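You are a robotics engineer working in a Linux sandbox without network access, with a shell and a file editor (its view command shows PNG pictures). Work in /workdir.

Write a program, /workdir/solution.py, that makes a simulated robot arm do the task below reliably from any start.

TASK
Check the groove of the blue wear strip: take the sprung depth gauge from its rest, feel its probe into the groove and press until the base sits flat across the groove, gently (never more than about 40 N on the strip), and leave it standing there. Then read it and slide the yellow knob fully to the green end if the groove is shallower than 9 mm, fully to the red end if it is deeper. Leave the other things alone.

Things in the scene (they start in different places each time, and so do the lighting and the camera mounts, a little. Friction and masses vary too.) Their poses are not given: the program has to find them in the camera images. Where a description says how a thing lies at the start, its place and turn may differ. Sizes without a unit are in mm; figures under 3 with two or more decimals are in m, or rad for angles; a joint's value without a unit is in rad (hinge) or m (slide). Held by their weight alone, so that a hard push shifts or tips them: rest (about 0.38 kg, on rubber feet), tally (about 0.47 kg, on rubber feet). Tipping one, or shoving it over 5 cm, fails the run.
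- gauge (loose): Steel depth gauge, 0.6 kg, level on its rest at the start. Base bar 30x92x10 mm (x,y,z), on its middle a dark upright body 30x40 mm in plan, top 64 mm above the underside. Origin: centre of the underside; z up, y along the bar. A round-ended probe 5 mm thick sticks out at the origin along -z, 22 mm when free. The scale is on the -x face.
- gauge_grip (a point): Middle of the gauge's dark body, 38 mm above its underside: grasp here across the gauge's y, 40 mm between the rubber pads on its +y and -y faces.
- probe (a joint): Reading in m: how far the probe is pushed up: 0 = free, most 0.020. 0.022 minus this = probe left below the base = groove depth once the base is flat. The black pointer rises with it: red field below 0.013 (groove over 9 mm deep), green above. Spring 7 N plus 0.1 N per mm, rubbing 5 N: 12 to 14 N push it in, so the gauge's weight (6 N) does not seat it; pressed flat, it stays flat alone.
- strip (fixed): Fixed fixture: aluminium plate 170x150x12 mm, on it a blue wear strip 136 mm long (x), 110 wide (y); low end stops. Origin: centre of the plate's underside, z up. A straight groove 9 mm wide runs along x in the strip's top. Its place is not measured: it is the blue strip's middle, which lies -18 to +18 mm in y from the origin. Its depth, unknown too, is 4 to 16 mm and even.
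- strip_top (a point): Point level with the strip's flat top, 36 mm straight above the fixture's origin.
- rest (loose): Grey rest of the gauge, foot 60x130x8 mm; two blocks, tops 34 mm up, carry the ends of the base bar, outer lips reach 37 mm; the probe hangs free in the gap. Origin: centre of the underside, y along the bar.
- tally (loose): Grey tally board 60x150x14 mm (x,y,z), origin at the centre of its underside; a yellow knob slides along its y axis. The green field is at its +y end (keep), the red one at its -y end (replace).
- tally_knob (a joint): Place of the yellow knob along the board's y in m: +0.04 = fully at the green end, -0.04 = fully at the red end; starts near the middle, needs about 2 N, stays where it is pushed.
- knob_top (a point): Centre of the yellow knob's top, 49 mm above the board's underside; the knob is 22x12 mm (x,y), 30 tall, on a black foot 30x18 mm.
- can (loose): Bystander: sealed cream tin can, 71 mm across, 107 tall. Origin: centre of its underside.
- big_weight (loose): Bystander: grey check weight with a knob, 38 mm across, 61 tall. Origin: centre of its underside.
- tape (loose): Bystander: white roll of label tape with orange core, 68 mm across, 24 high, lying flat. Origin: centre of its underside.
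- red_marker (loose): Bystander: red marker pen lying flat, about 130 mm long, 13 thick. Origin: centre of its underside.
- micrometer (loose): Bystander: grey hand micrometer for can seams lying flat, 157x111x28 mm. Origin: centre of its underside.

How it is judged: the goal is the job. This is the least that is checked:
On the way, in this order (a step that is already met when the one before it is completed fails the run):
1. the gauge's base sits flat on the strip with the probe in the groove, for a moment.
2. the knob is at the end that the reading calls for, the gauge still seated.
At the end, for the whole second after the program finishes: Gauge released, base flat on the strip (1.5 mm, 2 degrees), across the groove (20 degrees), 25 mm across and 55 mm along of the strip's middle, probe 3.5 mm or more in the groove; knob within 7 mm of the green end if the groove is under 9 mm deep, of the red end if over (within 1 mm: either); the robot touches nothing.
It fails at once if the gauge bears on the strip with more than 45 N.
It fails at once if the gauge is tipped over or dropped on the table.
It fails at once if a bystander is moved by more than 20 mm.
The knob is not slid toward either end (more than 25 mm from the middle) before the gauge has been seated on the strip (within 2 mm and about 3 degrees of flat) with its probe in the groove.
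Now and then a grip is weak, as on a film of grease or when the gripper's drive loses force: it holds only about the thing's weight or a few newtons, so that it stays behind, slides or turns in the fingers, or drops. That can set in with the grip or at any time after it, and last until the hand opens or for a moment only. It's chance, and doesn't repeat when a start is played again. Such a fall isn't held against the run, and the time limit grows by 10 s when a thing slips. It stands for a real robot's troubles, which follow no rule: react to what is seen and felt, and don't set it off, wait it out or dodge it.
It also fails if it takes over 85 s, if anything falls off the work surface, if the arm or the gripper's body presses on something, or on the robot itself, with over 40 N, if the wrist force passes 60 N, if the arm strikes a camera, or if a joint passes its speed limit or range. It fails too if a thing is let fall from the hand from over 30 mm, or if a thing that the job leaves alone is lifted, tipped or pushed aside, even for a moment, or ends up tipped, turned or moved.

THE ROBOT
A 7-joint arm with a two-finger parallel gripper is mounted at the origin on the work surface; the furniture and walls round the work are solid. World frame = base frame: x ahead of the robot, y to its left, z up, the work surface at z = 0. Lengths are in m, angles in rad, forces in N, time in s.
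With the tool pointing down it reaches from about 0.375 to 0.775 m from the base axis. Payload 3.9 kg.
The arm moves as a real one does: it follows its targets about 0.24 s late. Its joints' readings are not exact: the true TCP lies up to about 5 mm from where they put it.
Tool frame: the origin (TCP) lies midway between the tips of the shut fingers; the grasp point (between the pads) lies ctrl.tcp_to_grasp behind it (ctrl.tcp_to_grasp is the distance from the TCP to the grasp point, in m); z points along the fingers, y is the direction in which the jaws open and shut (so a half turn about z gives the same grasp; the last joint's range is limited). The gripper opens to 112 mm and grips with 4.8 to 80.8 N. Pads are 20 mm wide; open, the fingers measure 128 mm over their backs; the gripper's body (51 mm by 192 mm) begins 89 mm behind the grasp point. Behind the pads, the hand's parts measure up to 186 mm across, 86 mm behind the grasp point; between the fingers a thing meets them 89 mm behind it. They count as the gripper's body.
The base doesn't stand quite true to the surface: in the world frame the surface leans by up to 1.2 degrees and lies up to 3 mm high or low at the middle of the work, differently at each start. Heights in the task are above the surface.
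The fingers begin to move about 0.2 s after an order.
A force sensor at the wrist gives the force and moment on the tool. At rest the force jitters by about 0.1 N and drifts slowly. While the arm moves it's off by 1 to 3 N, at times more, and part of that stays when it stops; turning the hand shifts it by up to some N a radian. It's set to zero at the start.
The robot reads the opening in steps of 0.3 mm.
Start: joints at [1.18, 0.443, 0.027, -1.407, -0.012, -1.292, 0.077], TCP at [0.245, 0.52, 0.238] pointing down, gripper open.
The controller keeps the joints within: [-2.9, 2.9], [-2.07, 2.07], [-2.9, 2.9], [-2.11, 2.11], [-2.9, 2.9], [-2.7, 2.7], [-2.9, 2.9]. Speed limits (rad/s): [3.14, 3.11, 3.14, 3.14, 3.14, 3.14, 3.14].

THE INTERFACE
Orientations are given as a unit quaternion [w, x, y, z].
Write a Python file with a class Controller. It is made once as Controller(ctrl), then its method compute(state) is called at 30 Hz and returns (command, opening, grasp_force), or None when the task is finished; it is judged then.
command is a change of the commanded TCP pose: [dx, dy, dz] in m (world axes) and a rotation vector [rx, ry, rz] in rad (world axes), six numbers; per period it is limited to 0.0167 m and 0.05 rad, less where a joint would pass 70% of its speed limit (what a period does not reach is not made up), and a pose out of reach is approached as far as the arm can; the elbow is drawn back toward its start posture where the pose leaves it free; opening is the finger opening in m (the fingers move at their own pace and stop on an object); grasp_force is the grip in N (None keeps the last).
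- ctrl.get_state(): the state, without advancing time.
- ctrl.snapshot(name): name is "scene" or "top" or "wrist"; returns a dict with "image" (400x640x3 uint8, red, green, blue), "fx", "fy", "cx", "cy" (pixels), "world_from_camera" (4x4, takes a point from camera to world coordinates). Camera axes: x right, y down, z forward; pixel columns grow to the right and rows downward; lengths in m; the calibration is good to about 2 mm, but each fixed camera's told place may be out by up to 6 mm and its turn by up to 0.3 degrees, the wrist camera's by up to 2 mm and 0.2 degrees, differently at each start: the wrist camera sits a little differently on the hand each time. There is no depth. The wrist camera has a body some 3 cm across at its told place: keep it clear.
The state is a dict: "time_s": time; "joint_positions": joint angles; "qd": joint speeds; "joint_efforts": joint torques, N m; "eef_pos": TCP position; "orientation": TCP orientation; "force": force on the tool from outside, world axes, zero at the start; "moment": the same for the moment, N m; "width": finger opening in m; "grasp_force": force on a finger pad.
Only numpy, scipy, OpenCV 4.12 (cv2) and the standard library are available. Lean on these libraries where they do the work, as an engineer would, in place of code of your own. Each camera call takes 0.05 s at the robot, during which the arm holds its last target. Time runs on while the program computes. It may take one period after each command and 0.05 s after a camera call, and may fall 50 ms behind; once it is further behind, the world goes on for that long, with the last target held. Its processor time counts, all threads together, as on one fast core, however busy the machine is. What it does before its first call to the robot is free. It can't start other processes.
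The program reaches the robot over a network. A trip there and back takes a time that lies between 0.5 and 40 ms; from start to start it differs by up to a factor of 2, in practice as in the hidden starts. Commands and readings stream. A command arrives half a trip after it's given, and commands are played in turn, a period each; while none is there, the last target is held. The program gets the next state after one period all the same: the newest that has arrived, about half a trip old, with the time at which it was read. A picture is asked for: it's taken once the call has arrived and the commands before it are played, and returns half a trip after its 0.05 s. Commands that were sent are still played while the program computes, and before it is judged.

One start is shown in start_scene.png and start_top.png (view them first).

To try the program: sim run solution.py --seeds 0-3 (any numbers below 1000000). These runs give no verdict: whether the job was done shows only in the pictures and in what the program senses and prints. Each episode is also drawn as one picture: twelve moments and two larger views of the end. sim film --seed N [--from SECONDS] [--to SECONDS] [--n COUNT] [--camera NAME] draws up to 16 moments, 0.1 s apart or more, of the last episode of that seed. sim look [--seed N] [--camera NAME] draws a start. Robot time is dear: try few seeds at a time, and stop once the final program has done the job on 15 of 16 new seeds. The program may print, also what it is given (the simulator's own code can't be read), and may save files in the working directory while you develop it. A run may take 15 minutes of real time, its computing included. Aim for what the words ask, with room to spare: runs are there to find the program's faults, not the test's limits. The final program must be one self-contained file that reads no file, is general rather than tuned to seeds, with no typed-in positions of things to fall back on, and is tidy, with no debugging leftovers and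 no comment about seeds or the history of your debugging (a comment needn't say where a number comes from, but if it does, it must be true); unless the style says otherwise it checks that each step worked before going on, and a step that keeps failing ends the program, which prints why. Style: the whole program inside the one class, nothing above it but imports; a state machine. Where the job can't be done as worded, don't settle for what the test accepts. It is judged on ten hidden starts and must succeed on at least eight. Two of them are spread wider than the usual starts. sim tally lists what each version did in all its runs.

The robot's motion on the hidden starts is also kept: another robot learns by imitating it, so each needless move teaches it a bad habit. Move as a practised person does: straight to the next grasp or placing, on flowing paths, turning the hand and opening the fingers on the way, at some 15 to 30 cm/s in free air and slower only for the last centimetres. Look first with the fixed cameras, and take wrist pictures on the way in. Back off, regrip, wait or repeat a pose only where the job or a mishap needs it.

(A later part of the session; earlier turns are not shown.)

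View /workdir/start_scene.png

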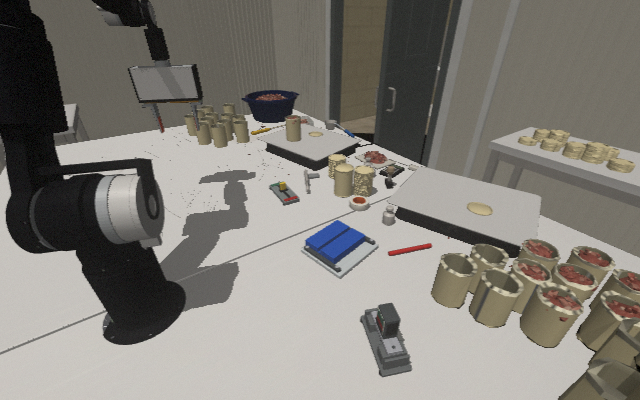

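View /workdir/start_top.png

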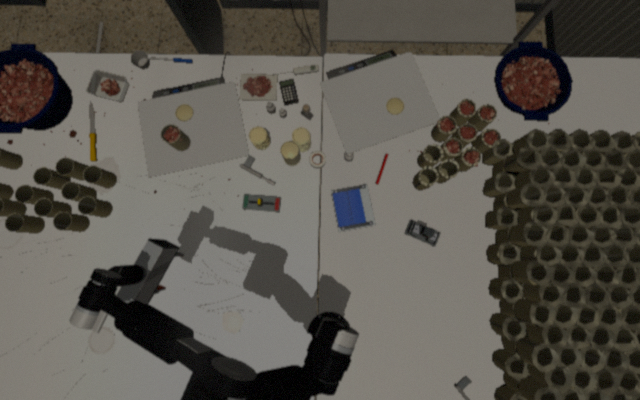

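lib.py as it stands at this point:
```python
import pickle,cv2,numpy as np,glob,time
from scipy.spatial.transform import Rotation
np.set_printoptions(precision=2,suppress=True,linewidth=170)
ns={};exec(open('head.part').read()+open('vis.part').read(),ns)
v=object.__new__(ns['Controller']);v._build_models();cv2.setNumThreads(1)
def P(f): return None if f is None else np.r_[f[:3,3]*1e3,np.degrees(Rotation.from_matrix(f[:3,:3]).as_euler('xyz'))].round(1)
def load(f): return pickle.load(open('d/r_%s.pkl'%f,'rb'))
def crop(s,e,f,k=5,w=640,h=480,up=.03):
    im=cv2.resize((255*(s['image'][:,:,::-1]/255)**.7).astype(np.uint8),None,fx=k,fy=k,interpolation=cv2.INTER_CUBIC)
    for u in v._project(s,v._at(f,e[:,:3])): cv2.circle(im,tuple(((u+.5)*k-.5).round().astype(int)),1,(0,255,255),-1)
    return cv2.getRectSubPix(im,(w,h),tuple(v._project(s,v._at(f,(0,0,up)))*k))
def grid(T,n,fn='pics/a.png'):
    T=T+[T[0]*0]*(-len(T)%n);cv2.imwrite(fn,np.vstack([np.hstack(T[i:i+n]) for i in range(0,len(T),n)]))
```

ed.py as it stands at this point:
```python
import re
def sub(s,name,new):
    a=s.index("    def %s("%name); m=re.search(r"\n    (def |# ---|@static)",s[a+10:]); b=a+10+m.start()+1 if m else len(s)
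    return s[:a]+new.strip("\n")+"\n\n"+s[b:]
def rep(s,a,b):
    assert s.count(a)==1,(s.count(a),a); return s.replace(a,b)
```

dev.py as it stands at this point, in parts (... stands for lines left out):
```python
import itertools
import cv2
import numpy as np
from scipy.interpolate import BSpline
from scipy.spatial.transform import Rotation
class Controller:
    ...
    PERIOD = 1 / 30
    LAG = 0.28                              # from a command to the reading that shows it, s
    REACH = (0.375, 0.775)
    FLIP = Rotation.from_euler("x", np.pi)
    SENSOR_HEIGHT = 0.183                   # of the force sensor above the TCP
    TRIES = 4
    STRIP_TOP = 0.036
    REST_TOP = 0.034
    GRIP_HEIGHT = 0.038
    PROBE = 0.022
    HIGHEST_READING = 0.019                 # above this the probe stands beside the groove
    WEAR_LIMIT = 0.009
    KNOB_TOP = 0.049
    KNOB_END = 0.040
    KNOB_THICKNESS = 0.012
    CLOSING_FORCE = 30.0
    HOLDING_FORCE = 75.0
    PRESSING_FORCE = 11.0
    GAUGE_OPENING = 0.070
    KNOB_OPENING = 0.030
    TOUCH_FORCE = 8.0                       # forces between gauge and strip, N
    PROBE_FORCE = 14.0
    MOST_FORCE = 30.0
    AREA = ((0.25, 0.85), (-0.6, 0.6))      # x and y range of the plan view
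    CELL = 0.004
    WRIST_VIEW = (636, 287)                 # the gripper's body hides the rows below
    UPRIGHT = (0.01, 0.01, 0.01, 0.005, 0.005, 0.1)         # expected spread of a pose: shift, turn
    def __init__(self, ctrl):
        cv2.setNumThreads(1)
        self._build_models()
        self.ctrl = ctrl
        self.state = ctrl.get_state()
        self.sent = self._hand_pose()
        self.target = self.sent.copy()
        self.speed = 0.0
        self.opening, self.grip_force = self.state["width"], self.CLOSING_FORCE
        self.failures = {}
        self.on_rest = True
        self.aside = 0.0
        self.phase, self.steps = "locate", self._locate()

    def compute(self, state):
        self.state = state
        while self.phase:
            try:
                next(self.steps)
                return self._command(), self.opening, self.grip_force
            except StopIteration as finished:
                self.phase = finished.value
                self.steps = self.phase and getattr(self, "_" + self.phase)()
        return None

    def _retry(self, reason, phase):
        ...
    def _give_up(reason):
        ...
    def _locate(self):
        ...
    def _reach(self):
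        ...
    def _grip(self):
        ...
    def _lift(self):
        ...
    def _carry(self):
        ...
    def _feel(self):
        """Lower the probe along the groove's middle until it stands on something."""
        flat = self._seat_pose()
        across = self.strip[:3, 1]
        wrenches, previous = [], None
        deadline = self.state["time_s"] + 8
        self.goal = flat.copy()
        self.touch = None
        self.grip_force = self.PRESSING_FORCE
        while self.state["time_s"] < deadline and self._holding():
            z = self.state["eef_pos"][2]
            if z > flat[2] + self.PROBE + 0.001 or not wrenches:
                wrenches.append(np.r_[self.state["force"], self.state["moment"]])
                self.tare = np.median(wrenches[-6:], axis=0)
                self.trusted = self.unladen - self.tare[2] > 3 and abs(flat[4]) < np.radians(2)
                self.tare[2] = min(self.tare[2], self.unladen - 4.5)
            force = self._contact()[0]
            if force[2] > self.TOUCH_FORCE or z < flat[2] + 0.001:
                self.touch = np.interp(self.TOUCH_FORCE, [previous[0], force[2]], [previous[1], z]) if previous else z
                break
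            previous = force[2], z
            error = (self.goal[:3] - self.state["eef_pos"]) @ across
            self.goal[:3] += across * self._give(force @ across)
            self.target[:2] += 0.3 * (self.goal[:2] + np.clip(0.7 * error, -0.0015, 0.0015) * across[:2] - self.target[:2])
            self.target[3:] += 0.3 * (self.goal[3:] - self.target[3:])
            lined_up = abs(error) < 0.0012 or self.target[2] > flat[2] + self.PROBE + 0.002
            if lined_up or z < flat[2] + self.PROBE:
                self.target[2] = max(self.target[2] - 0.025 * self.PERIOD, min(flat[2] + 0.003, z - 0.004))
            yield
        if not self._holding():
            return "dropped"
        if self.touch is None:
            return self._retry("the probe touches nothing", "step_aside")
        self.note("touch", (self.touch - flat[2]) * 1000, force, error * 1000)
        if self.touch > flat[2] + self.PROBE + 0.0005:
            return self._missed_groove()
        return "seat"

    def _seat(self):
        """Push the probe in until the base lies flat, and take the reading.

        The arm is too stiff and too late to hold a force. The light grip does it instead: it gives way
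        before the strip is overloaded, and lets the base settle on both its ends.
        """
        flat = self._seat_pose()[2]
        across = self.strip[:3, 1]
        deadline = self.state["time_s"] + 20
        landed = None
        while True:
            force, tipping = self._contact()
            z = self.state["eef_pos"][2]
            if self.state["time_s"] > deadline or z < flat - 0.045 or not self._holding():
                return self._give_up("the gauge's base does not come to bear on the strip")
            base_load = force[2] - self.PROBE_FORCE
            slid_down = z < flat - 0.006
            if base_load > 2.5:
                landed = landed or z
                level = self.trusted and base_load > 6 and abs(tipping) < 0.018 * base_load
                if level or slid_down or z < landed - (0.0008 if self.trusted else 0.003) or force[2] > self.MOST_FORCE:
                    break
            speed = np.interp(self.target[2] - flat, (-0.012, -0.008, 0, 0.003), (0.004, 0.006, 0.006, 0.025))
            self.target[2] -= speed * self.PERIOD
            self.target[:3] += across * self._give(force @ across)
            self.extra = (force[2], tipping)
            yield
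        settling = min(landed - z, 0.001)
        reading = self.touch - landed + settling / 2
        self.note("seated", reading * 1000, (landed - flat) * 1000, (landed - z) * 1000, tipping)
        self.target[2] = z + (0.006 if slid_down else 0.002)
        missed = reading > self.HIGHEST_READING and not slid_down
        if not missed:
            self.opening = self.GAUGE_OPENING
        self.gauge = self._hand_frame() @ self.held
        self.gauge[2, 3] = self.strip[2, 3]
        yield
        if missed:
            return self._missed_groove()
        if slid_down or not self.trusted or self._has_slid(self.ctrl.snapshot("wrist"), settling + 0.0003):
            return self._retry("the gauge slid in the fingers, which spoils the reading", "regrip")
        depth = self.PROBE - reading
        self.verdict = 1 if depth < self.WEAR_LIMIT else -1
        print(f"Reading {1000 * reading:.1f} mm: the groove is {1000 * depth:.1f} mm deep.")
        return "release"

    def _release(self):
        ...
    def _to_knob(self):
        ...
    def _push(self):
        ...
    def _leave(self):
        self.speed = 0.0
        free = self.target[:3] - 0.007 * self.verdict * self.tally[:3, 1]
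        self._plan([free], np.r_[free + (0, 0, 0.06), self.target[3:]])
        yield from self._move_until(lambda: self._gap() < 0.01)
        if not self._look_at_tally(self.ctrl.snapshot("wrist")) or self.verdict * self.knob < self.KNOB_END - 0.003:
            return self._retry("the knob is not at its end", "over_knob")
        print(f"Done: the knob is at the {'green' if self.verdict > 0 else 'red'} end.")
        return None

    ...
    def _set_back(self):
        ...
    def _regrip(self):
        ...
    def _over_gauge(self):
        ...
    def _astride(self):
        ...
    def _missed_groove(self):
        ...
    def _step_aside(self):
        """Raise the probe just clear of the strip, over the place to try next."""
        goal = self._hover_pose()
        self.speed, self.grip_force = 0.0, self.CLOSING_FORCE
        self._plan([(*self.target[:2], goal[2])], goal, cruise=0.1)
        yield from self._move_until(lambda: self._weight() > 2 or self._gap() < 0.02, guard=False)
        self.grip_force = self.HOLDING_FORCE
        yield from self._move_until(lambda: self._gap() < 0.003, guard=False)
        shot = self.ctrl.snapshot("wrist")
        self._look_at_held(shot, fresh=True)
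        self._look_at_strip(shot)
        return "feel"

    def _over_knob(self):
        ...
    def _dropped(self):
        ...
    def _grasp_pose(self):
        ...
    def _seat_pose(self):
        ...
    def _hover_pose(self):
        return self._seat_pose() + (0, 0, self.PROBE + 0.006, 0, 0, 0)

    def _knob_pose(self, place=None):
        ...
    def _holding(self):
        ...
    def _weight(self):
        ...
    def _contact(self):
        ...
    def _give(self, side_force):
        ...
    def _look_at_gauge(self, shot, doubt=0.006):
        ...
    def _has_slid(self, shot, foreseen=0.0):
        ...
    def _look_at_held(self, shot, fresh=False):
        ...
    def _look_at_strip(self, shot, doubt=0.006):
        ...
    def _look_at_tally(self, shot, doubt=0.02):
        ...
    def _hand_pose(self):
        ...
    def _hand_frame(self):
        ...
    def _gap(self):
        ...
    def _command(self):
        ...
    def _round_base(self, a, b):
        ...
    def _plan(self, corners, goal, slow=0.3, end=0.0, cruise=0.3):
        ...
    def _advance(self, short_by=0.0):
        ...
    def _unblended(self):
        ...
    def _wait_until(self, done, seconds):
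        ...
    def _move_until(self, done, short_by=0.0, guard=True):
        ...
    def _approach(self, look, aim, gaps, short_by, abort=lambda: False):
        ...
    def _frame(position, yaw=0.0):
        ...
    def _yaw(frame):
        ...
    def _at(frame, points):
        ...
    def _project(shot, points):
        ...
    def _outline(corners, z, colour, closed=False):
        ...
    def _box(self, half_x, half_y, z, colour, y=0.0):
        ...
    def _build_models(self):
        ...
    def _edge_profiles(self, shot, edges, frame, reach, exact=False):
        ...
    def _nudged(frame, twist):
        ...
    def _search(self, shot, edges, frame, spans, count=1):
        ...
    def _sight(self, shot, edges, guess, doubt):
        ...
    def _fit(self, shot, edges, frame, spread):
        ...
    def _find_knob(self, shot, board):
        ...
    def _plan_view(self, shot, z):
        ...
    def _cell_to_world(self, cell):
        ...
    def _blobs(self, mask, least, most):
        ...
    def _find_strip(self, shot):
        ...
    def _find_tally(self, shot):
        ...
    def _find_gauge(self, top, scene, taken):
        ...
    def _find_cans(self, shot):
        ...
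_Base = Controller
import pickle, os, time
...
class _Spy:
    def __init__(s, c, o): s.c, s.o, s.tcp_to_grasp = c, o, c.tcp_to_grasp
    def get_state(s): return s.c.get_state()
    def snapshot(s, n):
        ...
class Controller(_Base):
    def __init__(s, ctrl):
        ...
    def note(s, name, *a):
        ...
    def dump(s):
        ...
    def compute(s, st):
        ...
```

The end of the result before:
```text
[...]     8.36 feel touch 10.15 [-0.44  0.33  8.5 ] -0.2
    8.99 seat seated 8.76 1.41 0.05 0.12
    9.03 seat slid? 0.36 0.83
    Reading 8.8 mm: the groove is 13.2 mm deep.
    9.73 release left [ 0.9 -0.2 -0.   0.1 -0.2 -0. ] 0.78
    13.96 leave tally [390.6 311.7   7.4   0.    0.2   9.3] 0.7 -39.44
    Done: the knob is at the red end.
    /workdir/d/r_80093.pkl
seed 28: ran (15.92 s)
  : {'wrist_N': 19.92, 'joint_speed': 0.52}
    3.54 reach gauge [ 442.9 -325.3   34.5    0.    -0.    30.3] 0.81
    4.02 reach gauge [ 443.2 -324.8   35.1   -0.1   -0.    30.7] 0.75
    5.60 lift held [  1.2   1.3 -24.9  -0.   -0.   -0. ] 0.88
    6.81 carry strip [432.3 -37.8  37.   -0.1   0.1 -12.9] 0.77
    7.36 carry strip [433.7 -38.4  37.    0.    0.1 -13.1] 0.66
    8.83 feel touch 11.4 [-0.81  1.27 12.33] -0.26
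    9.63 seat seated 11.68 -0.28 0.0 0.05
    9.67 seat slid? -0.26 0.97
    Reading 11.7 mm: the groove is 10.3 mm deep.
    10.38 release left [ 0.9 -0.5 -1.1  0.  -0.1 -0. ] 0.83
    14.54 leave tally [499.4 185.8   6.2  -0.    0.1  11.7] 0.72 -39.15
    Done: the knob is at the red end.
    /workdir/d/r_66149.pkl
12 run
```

```bash
cd /workdir; python3 - <<'E'
from lib import *
T=[]
for f in ('57246','93884','75328','73352'):
    log,shots,notes=load(f)
    for n,ph,t,i,a in [x for x in notes if x[0]=='gauge'][:2]:
        k=[j for j,l in enumerate(log) if l[0]['time_s']==t][0];print(f,(log[k][0]['eef_pos']-log[k-1][0]['eef_pos'])*30,shots[i][3]['world_from_camera'][:3,3])
        T.append(crop(shots[i][3],v.rest_edges,a[0],5,700,450))
grid(T,2)
from ed import *
s=open('head.part').read()
s=rep(s,'''        if self.touch > flat[2] + self.PROBE + 0.0005:''','''        self.cal.append(self.touch)
        if len(self.cal) < 4:
            self.aside = (-0.009, 0.009, 0)[len(self.cal) - 1]
            self.target[2] = self.state["eef_pos"][2]
            return "step_aside"
        self.note("DEPTH by touch", ((self.cal[1] + self.cal[2]) / 2 - np.array([self.cal[0], self.cal[3]])) * 1000, (self.cal[1] - self.cal[2]) * 1000)
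        if self.touch > flat[2] + self.PROBE + 0.0005:''')
s=rep(s,"        self.aside = 0.0\n","        self.aside = 0.0\n        self.cal = []\n")
s=rep(s,'''        return "release"
''','''        return None
''')
s=rep(s,'''        self._look_at_held(shot, fresh=True)
        self._look_at_strip(shot)
''','')
s=rep(s,"(0, 0, self.PROBE + 0.006, 0, 0, 0)","(0, 0, self.PROBE + 0.010, 0, 0, 0)")
s=rep(s,"        self.grip_force = self.PRESSING_FORCE\n","        self.grip_force = self.PRESSING_FORCE if len(self.cal) == 3 else 75\n")
open('exp.part','w').write(s)
E
cat exp.part vis.part hook.part > dev.py; sim run dev.py --seeds 8,14,20,26 | grep "seed\|seat\|DEPTH\|Reading\|touch"
```

View /workdir/pics/a.png

```text
57246 [ 0.07 -0.1  -0.1 ] [0.43 0.34 0.4 ]
57246 [ 0.01 -0.01 -0.09] [0.44 0.33 0.36]
93884 [ 0.12 -0.14 -0.1 ] [0.62 0.21 0.4 ]
93884 [ 0.03 -0.01 -0.15] [0.64 0.2  0.34]
75328 [ 0.09 -0.1  -0.13] [0.51 0.35 0.4 ]
75328 [ 0.01 -0.01 -0.14] [0.52 0.33 0.35]
73352 [ 0.07 -0.08 -0.15] [0.44 0.42 0.39]
73352 [ 0.02 -0.03 -0.18] [0.45 0.41 0.33]
seed 8: ran (14.91 s)
    7.80 feel touch 13.97 [-1.2   1.62 13.16] -0.26
    9.24 feel touch 22.98 [-1.55  1.25  8.98] -0.04
    10.98 feel touch 22.81 [-1.13  1.37  8.33] 0.29
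    12.72 feel touch 13.94 [-0.79  1.01 11.99] -0.25
    12.72 feel DEPTH by touch [8.92 8.96] 0.17
    13.49 seat seated 12.56 1.38 0.02 0.09
    13.53 seat slid? -0.32 0.94
    Reading 12.6 mm: the groove is 9.4 mm deep.
seed 14: ran (14.47 s)
    6.90 feel touch 13.61 [-1.25  0.85  9.9 ] -0.25
    8.38 feel touch 22.04 [-1.56  0.05 10.96] -0.14
    10.17 feel touch 21.66 [-1.1   0.99 10.29] 0.43
    11.92 feel touch 13.7 [-0.74  0.96 10.52] -0.22
    11.92 feel DEPTH by touch [8.24 8.14] 0.38
    13.05 seat seated 13.33 0.62 0.5 -0.08
    13.08 seat slid? -0.6 0.76
    Reading 13.3 mm: the groove is 8.7 mm deep.
seed 20: ran (15.45 s)
    7.49 feel touch 4.27 [-1.67  1.6  11.77] -0.14
    9.03 feel touch 20.54 [-0.39  1.13  9.6 ] -0.22
    10.90 feel touch 20.17 [-1.82  0.66 12.13] 0.08
    13.07 feel touch 4.39 [-1.4   1.09  9.62] -0.14
    13.07 feel DEPTH by touch [16.09 15.97] 0.37
    14.03 seat seated 5.19 -0.54 0.51 -0.13
    14.07 seat slid? -0.15 0.69
    Reading 5.2 mm: the groove is 16.8 mm deep.
seed 26: ran (19.71 s)
    9.82 feel touch 17.91 [-1.73 -1.04 12.43] 0.26
    11.33 feel touch 23.09 [-0.72  0.34  8.33] 0.82
    12.84 feel touch 22.84 [-1.16  1.28 12.11] -0.71
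    14.25 feel touch 23.51 [ 0.04  1.73 11.83] 0.2
    14.25 feel DEPTH by touch [ 5.05 -0.54] 0.25
    15.70 feel touch 23.73 [-0.21  0.78 12.04] 0.22
    15.70 feel DEPTH by touch [ 5.05 -0.54] 0.25
    17.04 feel touch 28.49 [-0.    1.8  10.85] -0.19
    17.04 feel DEPTH by touch [ 5.05 -0.54] 0.25
    18.38 feel touch 28.64 [ 0.56  1.08 11.73] -1.35
    18.38 feel DEPTH by touch [ 5.05 -0.54] 0.25
seed 8 drawn, picture: /workdir/pics/film_60_8.png
seed 14 drawn, picture: /workdir/pics/film_60_14.png
seed 20 drawn, picture: /workdir/pics/film_60_20.png
seed 26 drawn, picture: /workdir/pics/film_60_26.png
```

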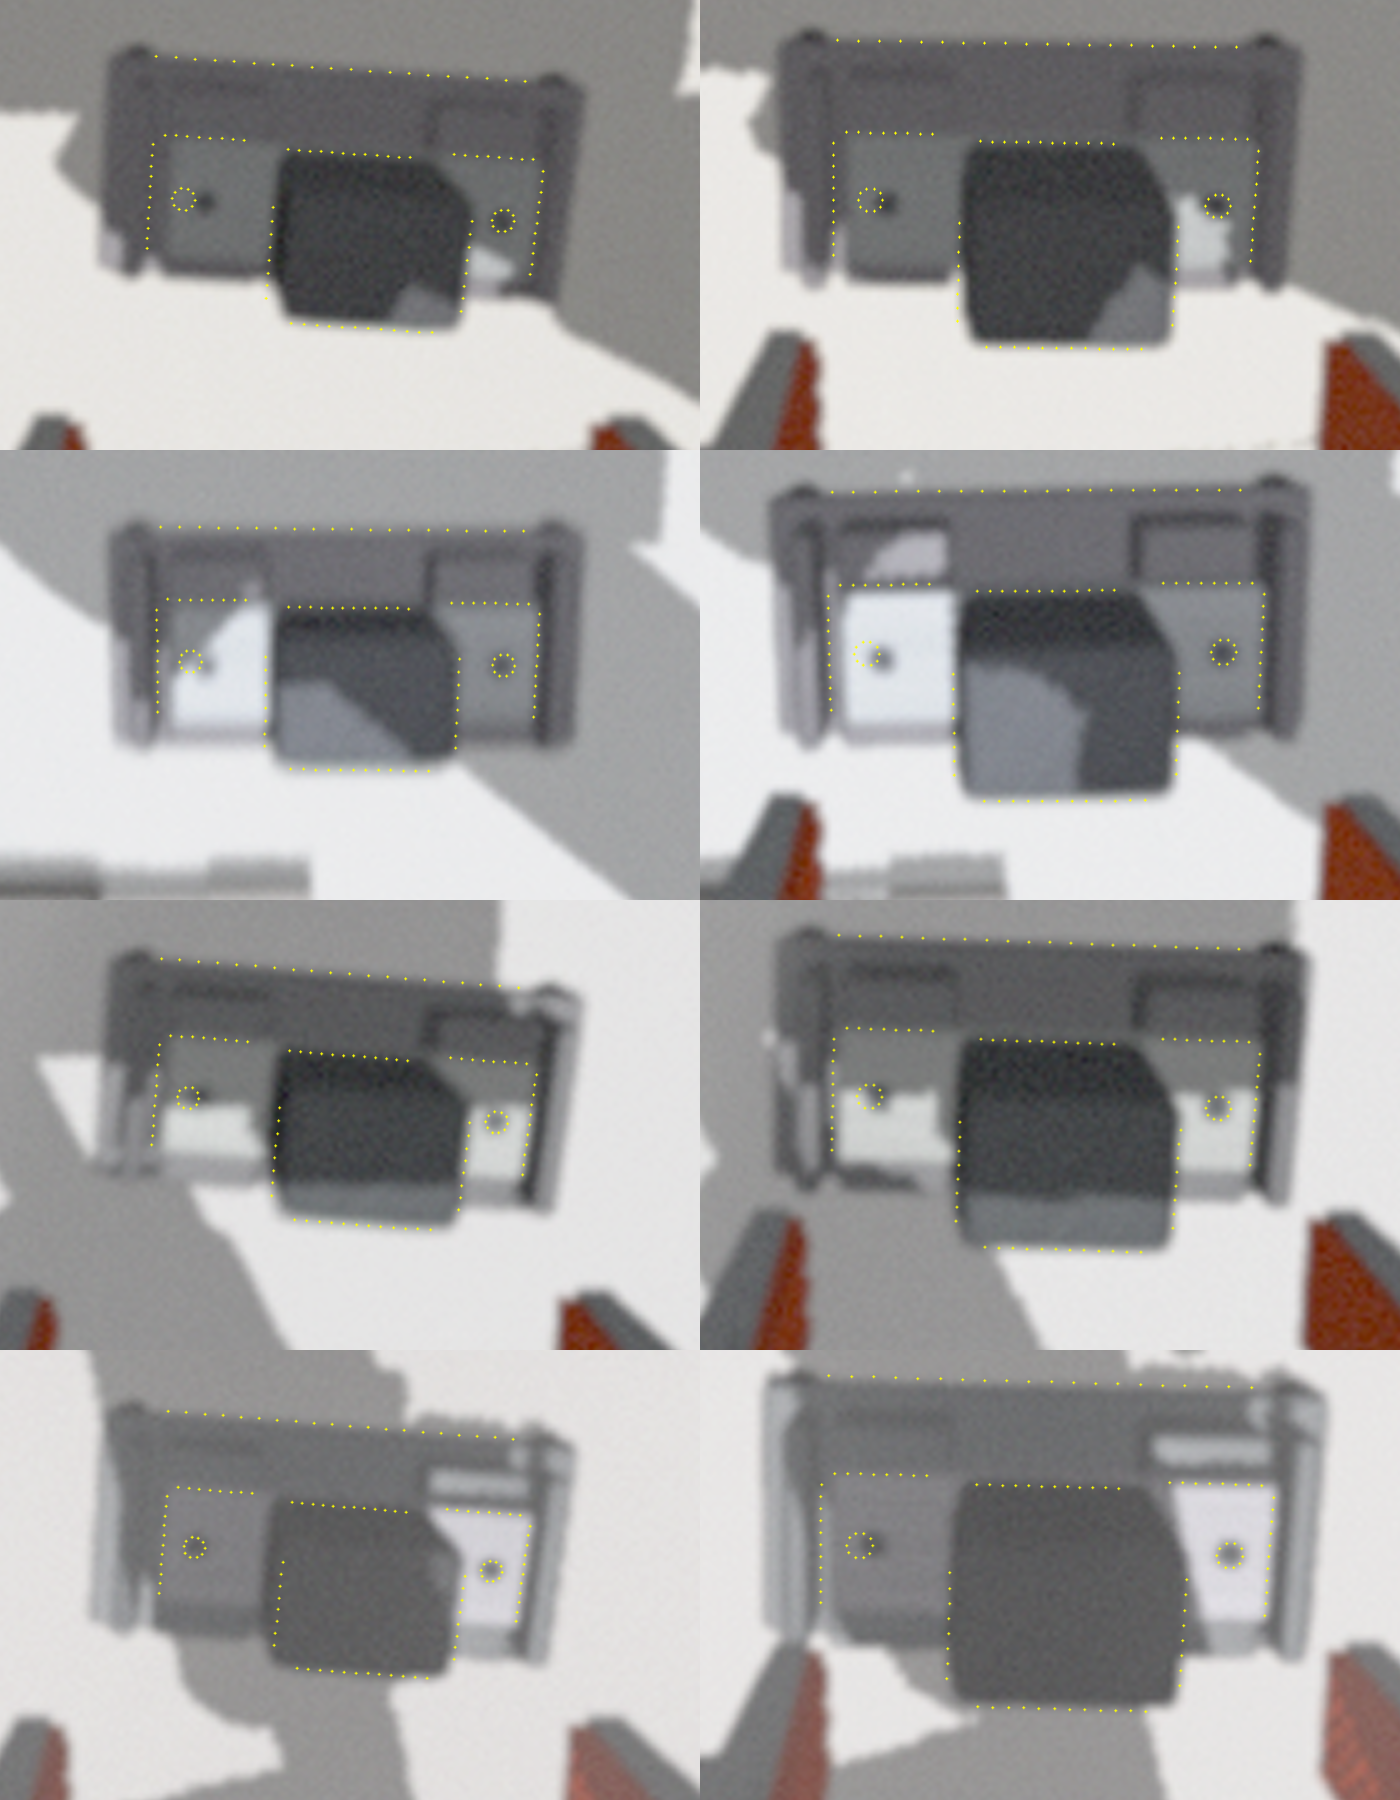

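```bash
cd /workdir; python3 - <<'E'
from lib import *
log,shots,notes=load('93884')
for a,b in ((8.2,9.0),(13.3,14.4),(15.6,16.9)):
    print([ '%s:%.0f/%.0f'%(l[2][0],l[0]['grasp_force'],l[0]['force'][2]) for l in log if a<l[0]['time_s']<b])
E
cat > t4.py <<'E'
from lib import *
D=[]
for f in glob.glob('d/r_*.pkl'):
    log,shots,notes=pickle.load(open(f,'rb'))
    H=[x for x in notes if x[0]=='held' and x[1] in('lift','grip') and np.ndim(x[4][0])]
    if not H or f[4:9]=='76590' and 0: continue
    k=[j for j,l in enumerate(log) if l[2]=='lift'];
    if not k: continue
    v.state=log[k[0]][0];g=v._hand_frame()@H[0][4][0]
    G0=v._find_gauge(shots[0][3],shots[1][3],[v._find_strip(shots[0][3]),v._find_tally(shots[0][3])])
    D.append((f,G0,[shots[x[3]][3] for x in notes if x[0]=='gauge'][:2],g))
pickle.dump(D,open('d/gauges.p','wb'))
E
python3 t4.py; cat > t5.py <<'E'
from lib import *
D=pickle.load(open('d/gauges.p','rb'));print(len(D))
o=v._outline;dark=(-.2,-.3,-.5);mr=(1,0,0)
def model(n=10,sides=False,ends=0,back=1):
    ring=np.linspace(0,2*np.pi,n,endpoint=False);sc=2.8*np.c_[np.cos(ring),np.sin(ring)]
    E=[o([(13.5,-17),(13.5,17)],10,dark),o([(-14.2,17),(-14.2,-17)],63.3,dark),o([(15,22),(15,46),(-15,46)],10,mr),o([(-15,-46),(15,-46),(15,-22)],10,mr),o(sc+(0,38),10,dark,True),o(sc-(0,38),10,dark,True),o([(30,-50),(30,50)],-26,dark)[::2]]
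    if sides: E+=[o([(12,19.8),(-12,19.8)],63.3,(-.7,-.3,0)),o([(-12,-19.8),(12,-19.8)],63.3,(-.7,-.3,0))]
    if ends: E+=[o([(28,65),(0,65)],-26,dark),o([(0,-65),(28,-65)],-26,dark)]
    return np.vstack(E)
def sight2(shot,edges,guess,doubt):
    wide={0:(doubt,.002),1:(doubt,.002),5:(.12,.04)}
    close={0:(.004,.001),1:(.004,.001),2:(.012,.003),5:(.02,.02)}
    fits=[]
    for start in v._search(shot,edges,guess,wide,3):
        for s2 in v._search(shot,edges,start,close,1): fits.append(v._fit(shot,edges,s2,v.UPRIGHT))
        if fits[-1][1]>.6: break
    return max(fits,key=lambda f:f[1])
for name,E in dict(cur=v.rest_edges,nos=model(),n16=model(16),ends=model(16,ends=1),n24=model(24,ends=1)).items():
  for sn,S in (('s1',v._sight),('s2',sight2)):
    R=[];t=time.time()
    for f,G0,sh,g in D:
        a,q=S(sh[0],E,G0,.02);b,q2=S(sh[1],E,a,.004)
        R.append(np.r_[(a[2,3]-g[2,3])*1e3,(b[:3,3]-g[:3,3])*1e3,q,q2])
    R=np.array(R);print(name,sn,'mean',R.mean(0),'sd',R.std(0)[:4],'max',np.abs(R).max(0)[:4],R.min(0)[4:],round((time.time()-t)/len(D)/2,3))
print(np.array([(G0[:2,3]-g[:2,3])*1e3 for f,G0,sh,g in D]).__abs__().max(0),np.degrees(max(abs(v._yaw(G0)-v._yaw(g)) for f,G0,sh,g in D)))
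E
OPENBLAS_NUM_THREADS=1 python3 t5.py
```

```text
['c:75/-6', 'c:75/-6', 'c:75/-5', 'c:75/-5', 'c:75/-5', 'c:75/-6', 'c:75/-6', 'c:75/-5', 'c:75/-6', 'c:75/-6', 'c:75/-6', 'c:75/-4', 'c:75/-5', 'c:75/-6', 'c:75/-7', 'c:75/-7', 'c:75/-7', 'c:75/-6', 'c:75/-6', 'f:75/-7', 'f:75/-6', 'f:75/-6']
['s:75/-6', 's:75/-6', 's:75/-6', 's:75/-6', 's:75/-6', 'f:75/-6', 'f:11/-6', 'f:11/-6', 'f:11/-6', 'f:11/-6', 'f:11/-7', 'f:11/-6', 'f:11/-6', 'f:11/-1', 'f:11/-10', 'f:11/-4', 'f:11/-7', 'f:11/-7', 'f:11/-5', 'f:11/-6', 'f:11/-6', 'f:11/-5', 'f:11/-6', 'f:11/-6', 'f:11/-6', 'f:11/-5', 's:11/6', 's:75/6', 's:75/7', 's:75/6', 's:75/6']
['f:75/-4', 'f:75/-5', 's:75/7', 's:75/7', 's:75/7', 's:75/6', 's:75/6', 's:75/6', 's:75/5', 's:75/6', 's:75/6', 's:75/3', 's:75/-4', 's:75/-4', 's:75/-4', 's:75/-4', 's:75/-6', 's:75/-6', 's:75/-6', 's:75/-5', 's:75/-5', 's:75/-5', 's:75/-6', 'f:75/-6', 'f:75/-6', 'f:75/-6', 'f:75/-6', 'f:75/-6', 'f:75/-6', 'f:75/-6', 'f:75/-6', 'f:75/-6', 'f:75/-6', 'f:75/-6', 'f:75/-6', 'f:75/-6']
28
cur s1 mean [ 0.18 -0.28 -1.01 -0.14  0.78  0.79] sd [4.77 1.25 0.81 2.86] max [16.1   3.22  2.33  9.07] [0.65 0.69] 0.014
cur s2 mean [ 0.18 -0.28 -1.   -0.13  0.78  0.79] sd [4.77 1.26 0.81 2.87] max [16.1   3.22  2.33  9.07] [0.65 0.69] 0.017
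nos s1 mean [-2.1  -0.56 -1.12 -1.04  0.81  0.83] sd [1.72 1.09 0.85 2.65] max [7.34 3.25 2.6  8.83] [0.58 0.72] 0.013
nos s2 mean [-2.11 -0.57 -1.12 -1.05  0.81  0.83] sd [1.73 1.09 0.85 2.66] max [7.34 3.25 2.6  8.83] [0.6  0.72] 0.011
n16 s1 mean [-2.68 -0.68 -1.19 -1.53  0.83  0.84] sd [1.68 1.08 0.88 2.72] max [7.46 3.2  2.79 8.85] [0.61 0.68] 0.012
n16 s2 mean [-2.67 -0.68 -1.19 -1.54  0.83  0.84] sd [1.68 1.08 0.88 2.73] max [7.46 3.2  2.79 8.85] [0.59 0.68] 0.014
ends s1 mean [-1.68 -0.65 -1.26 -1.5   0.81  0.82] sd [2.17 1.04 0.86 2.42] max [8.68 2.96 2.83 8.05] [0.62 0.67] 0.013
ends s2 mean [-1.68 -0.65 -1.26 -1.5   0.81  0.82] sd [2.18 1.04 0.86 2.42] max [8.68 2.96 2.83 8.05] [0.62 0.67] 0.017
n24 s1 mean [-2.37 -0.87 -1.36 -2.31  0.82  0.83] sd [2.01 0.77 0.86 1.56] max [8.75 2.16 2.97 7.55] [0.67 0.69] 0.016
n24 s2 mean [-2.38 -0.86 -1.35 -2.3   0.82  0.83] sd [2.01 0.77 0.86 1.56] max [8.75 2.16 2.97 7.55] [0.67 0.69] 0.019
[11.49 10.63] 3.4842862600620235
```

```bash
cd /workdir; cat > t6.py <<'E'
exec(open('t5.py').read().split("def sight2")[0])
E=model(16)
for f,G0,sh,g in D:
    a,q=v._sight(sh[0],E,G0,.02);b,q2=v._sight(sh[1],E,a,.004)
    log,shots,notes=pickle.load(open(f,'rb'));v.state=log[0][0];cfh=np.linalg.inv(shots[2][3]['world_from_camera'])@v._hand_frame()
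    H=[x for x in notes if x[0]=='held'][0];r=[]
    X=[x for x in notes if x[0]=='slid?' and x[1]=='seat'] or [H]
    for x in (H,X[0]):
      s=shots[x[3]][3];h=s['world_from_camera']@cfh
      for M in (v.gauge_edges,model(16)[:-19]): r+=list((np.linalg.inv(h)@v._fit(s,M,h@H[4][0],(2e-3,2e-3,3e-3,5e-4,5e-4,1e-3))[0])[1:3,3]*1e3)
    print(f[4:9],np.array([a[2,3],b[2,3],g[2,3]])*1e3,np.array(r));G.append(r) if 'G' in dir() else (G:=[r])
print(np.median(G,0),np.mean(G,0))
E
OPENBLAS_NUM_THREADS=1 python3 t6.py
```

```text
28
73352 [30.1  36.9  32.19] [ -0.16 -32.18  -0.4  -32.46  -0.35 -32.25  -0.6  -32.56]
83050 [28.71 29.43 31.77] [  0.55 -24.97   0.54 -24.72   0.51 -25.3    0.49 -25.04]
85102 [29.97 31.13 37.43] [  2.44 -19.24   2.87 -20.79   2.55 -20.15   2.68 -20.62]
35122 [33.87 33.69 33.76] [  0.22 -24.38  -0.27 -24.42  -0.05 -24.49  -0.31 -24.47]
99581 [31.32 31.16 33.89] [  0.34 -25.36  -0.28 -26.81  -0.1  -26.55  -0.42 -26.4 ]
87196 [35.57 36.47 39.2 ] [  0.08 -24.35   0.19 -25.29  -0.03 -28.76  -0.06 -28.93]
24399 [30.46 29.31 31.37] [  0.11 -25.67  -0.01 -25.71   0.05 -25.17  -0.19 -25.33]
14063 [33.16 34.56 37.41] [  1.67 -24.07   1.71 -24.18   1.64 -23.24   1.55 -23.41]
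28861 [33.27 35.58 36.95] [  0.21 -23.55   0.03 -23.73   0.21 -23.17   0.05 -23.33]
3636. [29.41 29.16 32.32] [ -0.68 -22.67  -0.8  -22.72  -0.65 -27.84  -0.83 -27.86]
91238 [27.34 26.28 29.12] [  0.38 -22.93   0.43 -23.15   0.35 -22.82   0.37 -23.09]
57246 [35.85 48.37 39.52] [  0.43 -36.34  -0.47 -33.19   0.24 -33.     0.16 -33.25]
76590 [28.57 27.   29.32] [ -0.34 -25.58  -0.63 -25.86  -0.39 -24.95  -0.63 -25.02]
66149 [33.19 34.6  35.13] [  1.27 -24.85   1.   -25.07   1.25 -24.64   1.16 -24.84]
75328 [34.49 35.59 38.12] [  1.59 -28.1    1.61 -28.56   1.67 -27.15   1.68 -27.53]
95519 [34.38 33.76 35.97] [  1.02 -25.42   0.8  -25.73   0.94 -25.37   0.72 -25.41]
98130 [29.8  31.56 32.63] [  1.19 -26.14   1.37 -26.38   1.18 -26.09   1.31 -26.39]
91009 [24.35 26.34 27.22] [  2.17 -25.09   2.31 -25.75   2.23 -23.96   2.26 -24.35]
88540 [36.13 37.46 38.85] [  0.52 -24.42   0.36 -24.53   0.21 -23.67  -0.04 -23.71]
26959 [34.97 34.37 34.48] [ -0.71 -27.46  -0.83 -27.59  -0.62 -26.89  -0.74 -26.83]
93884 [27.53 27.54 32.88] [  0.92 -30.67   0.66 -30.81   0.92 -30.67   0.66 -30.81]
83419 [39.23 40.23 41.92] [  0.26 -23.06   0.03 -23.12  -0.1  -22.78  -0.31 -23.04]
72267 [39.96 37.98 39.76] [  0.43 -24.8    0.17 -25.07   0.42 -24.88   0.19 -25.15]
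1067. [35.58 37.42 40.09] [  0.97 -25.38   0.97 -25.27   0.85 -23.92   0.9  -24.56]
33525 [33.55 34.4  35.5 ] [  1.53 -26.75   1.47 -27.21   1.56 -26.44   1.42 -26.39]
18967 [29.68 30.5  32.48] [  1.73 -23.98   1.74 -24.46   1.86 -23.79   1.95 -23.96]
80093 [28.51 29.25 32.73] [ -0.74 -25.    -0.96 -24.53  -0.71 -25.59  -0.81 -26.58]
15057 [36.55 37.5  38.49] [ -0.23 -26.56  -0.29 -26.67  -0.22 -26.58  -0.31 -26.73]
[  0.43 -25.04   0.28 -25.28   0.29 -25.23   0.18 -25.24] [  0.61 -25.68   0.48 -25.85   0.55 -25.72   0.44 -25.91]
```

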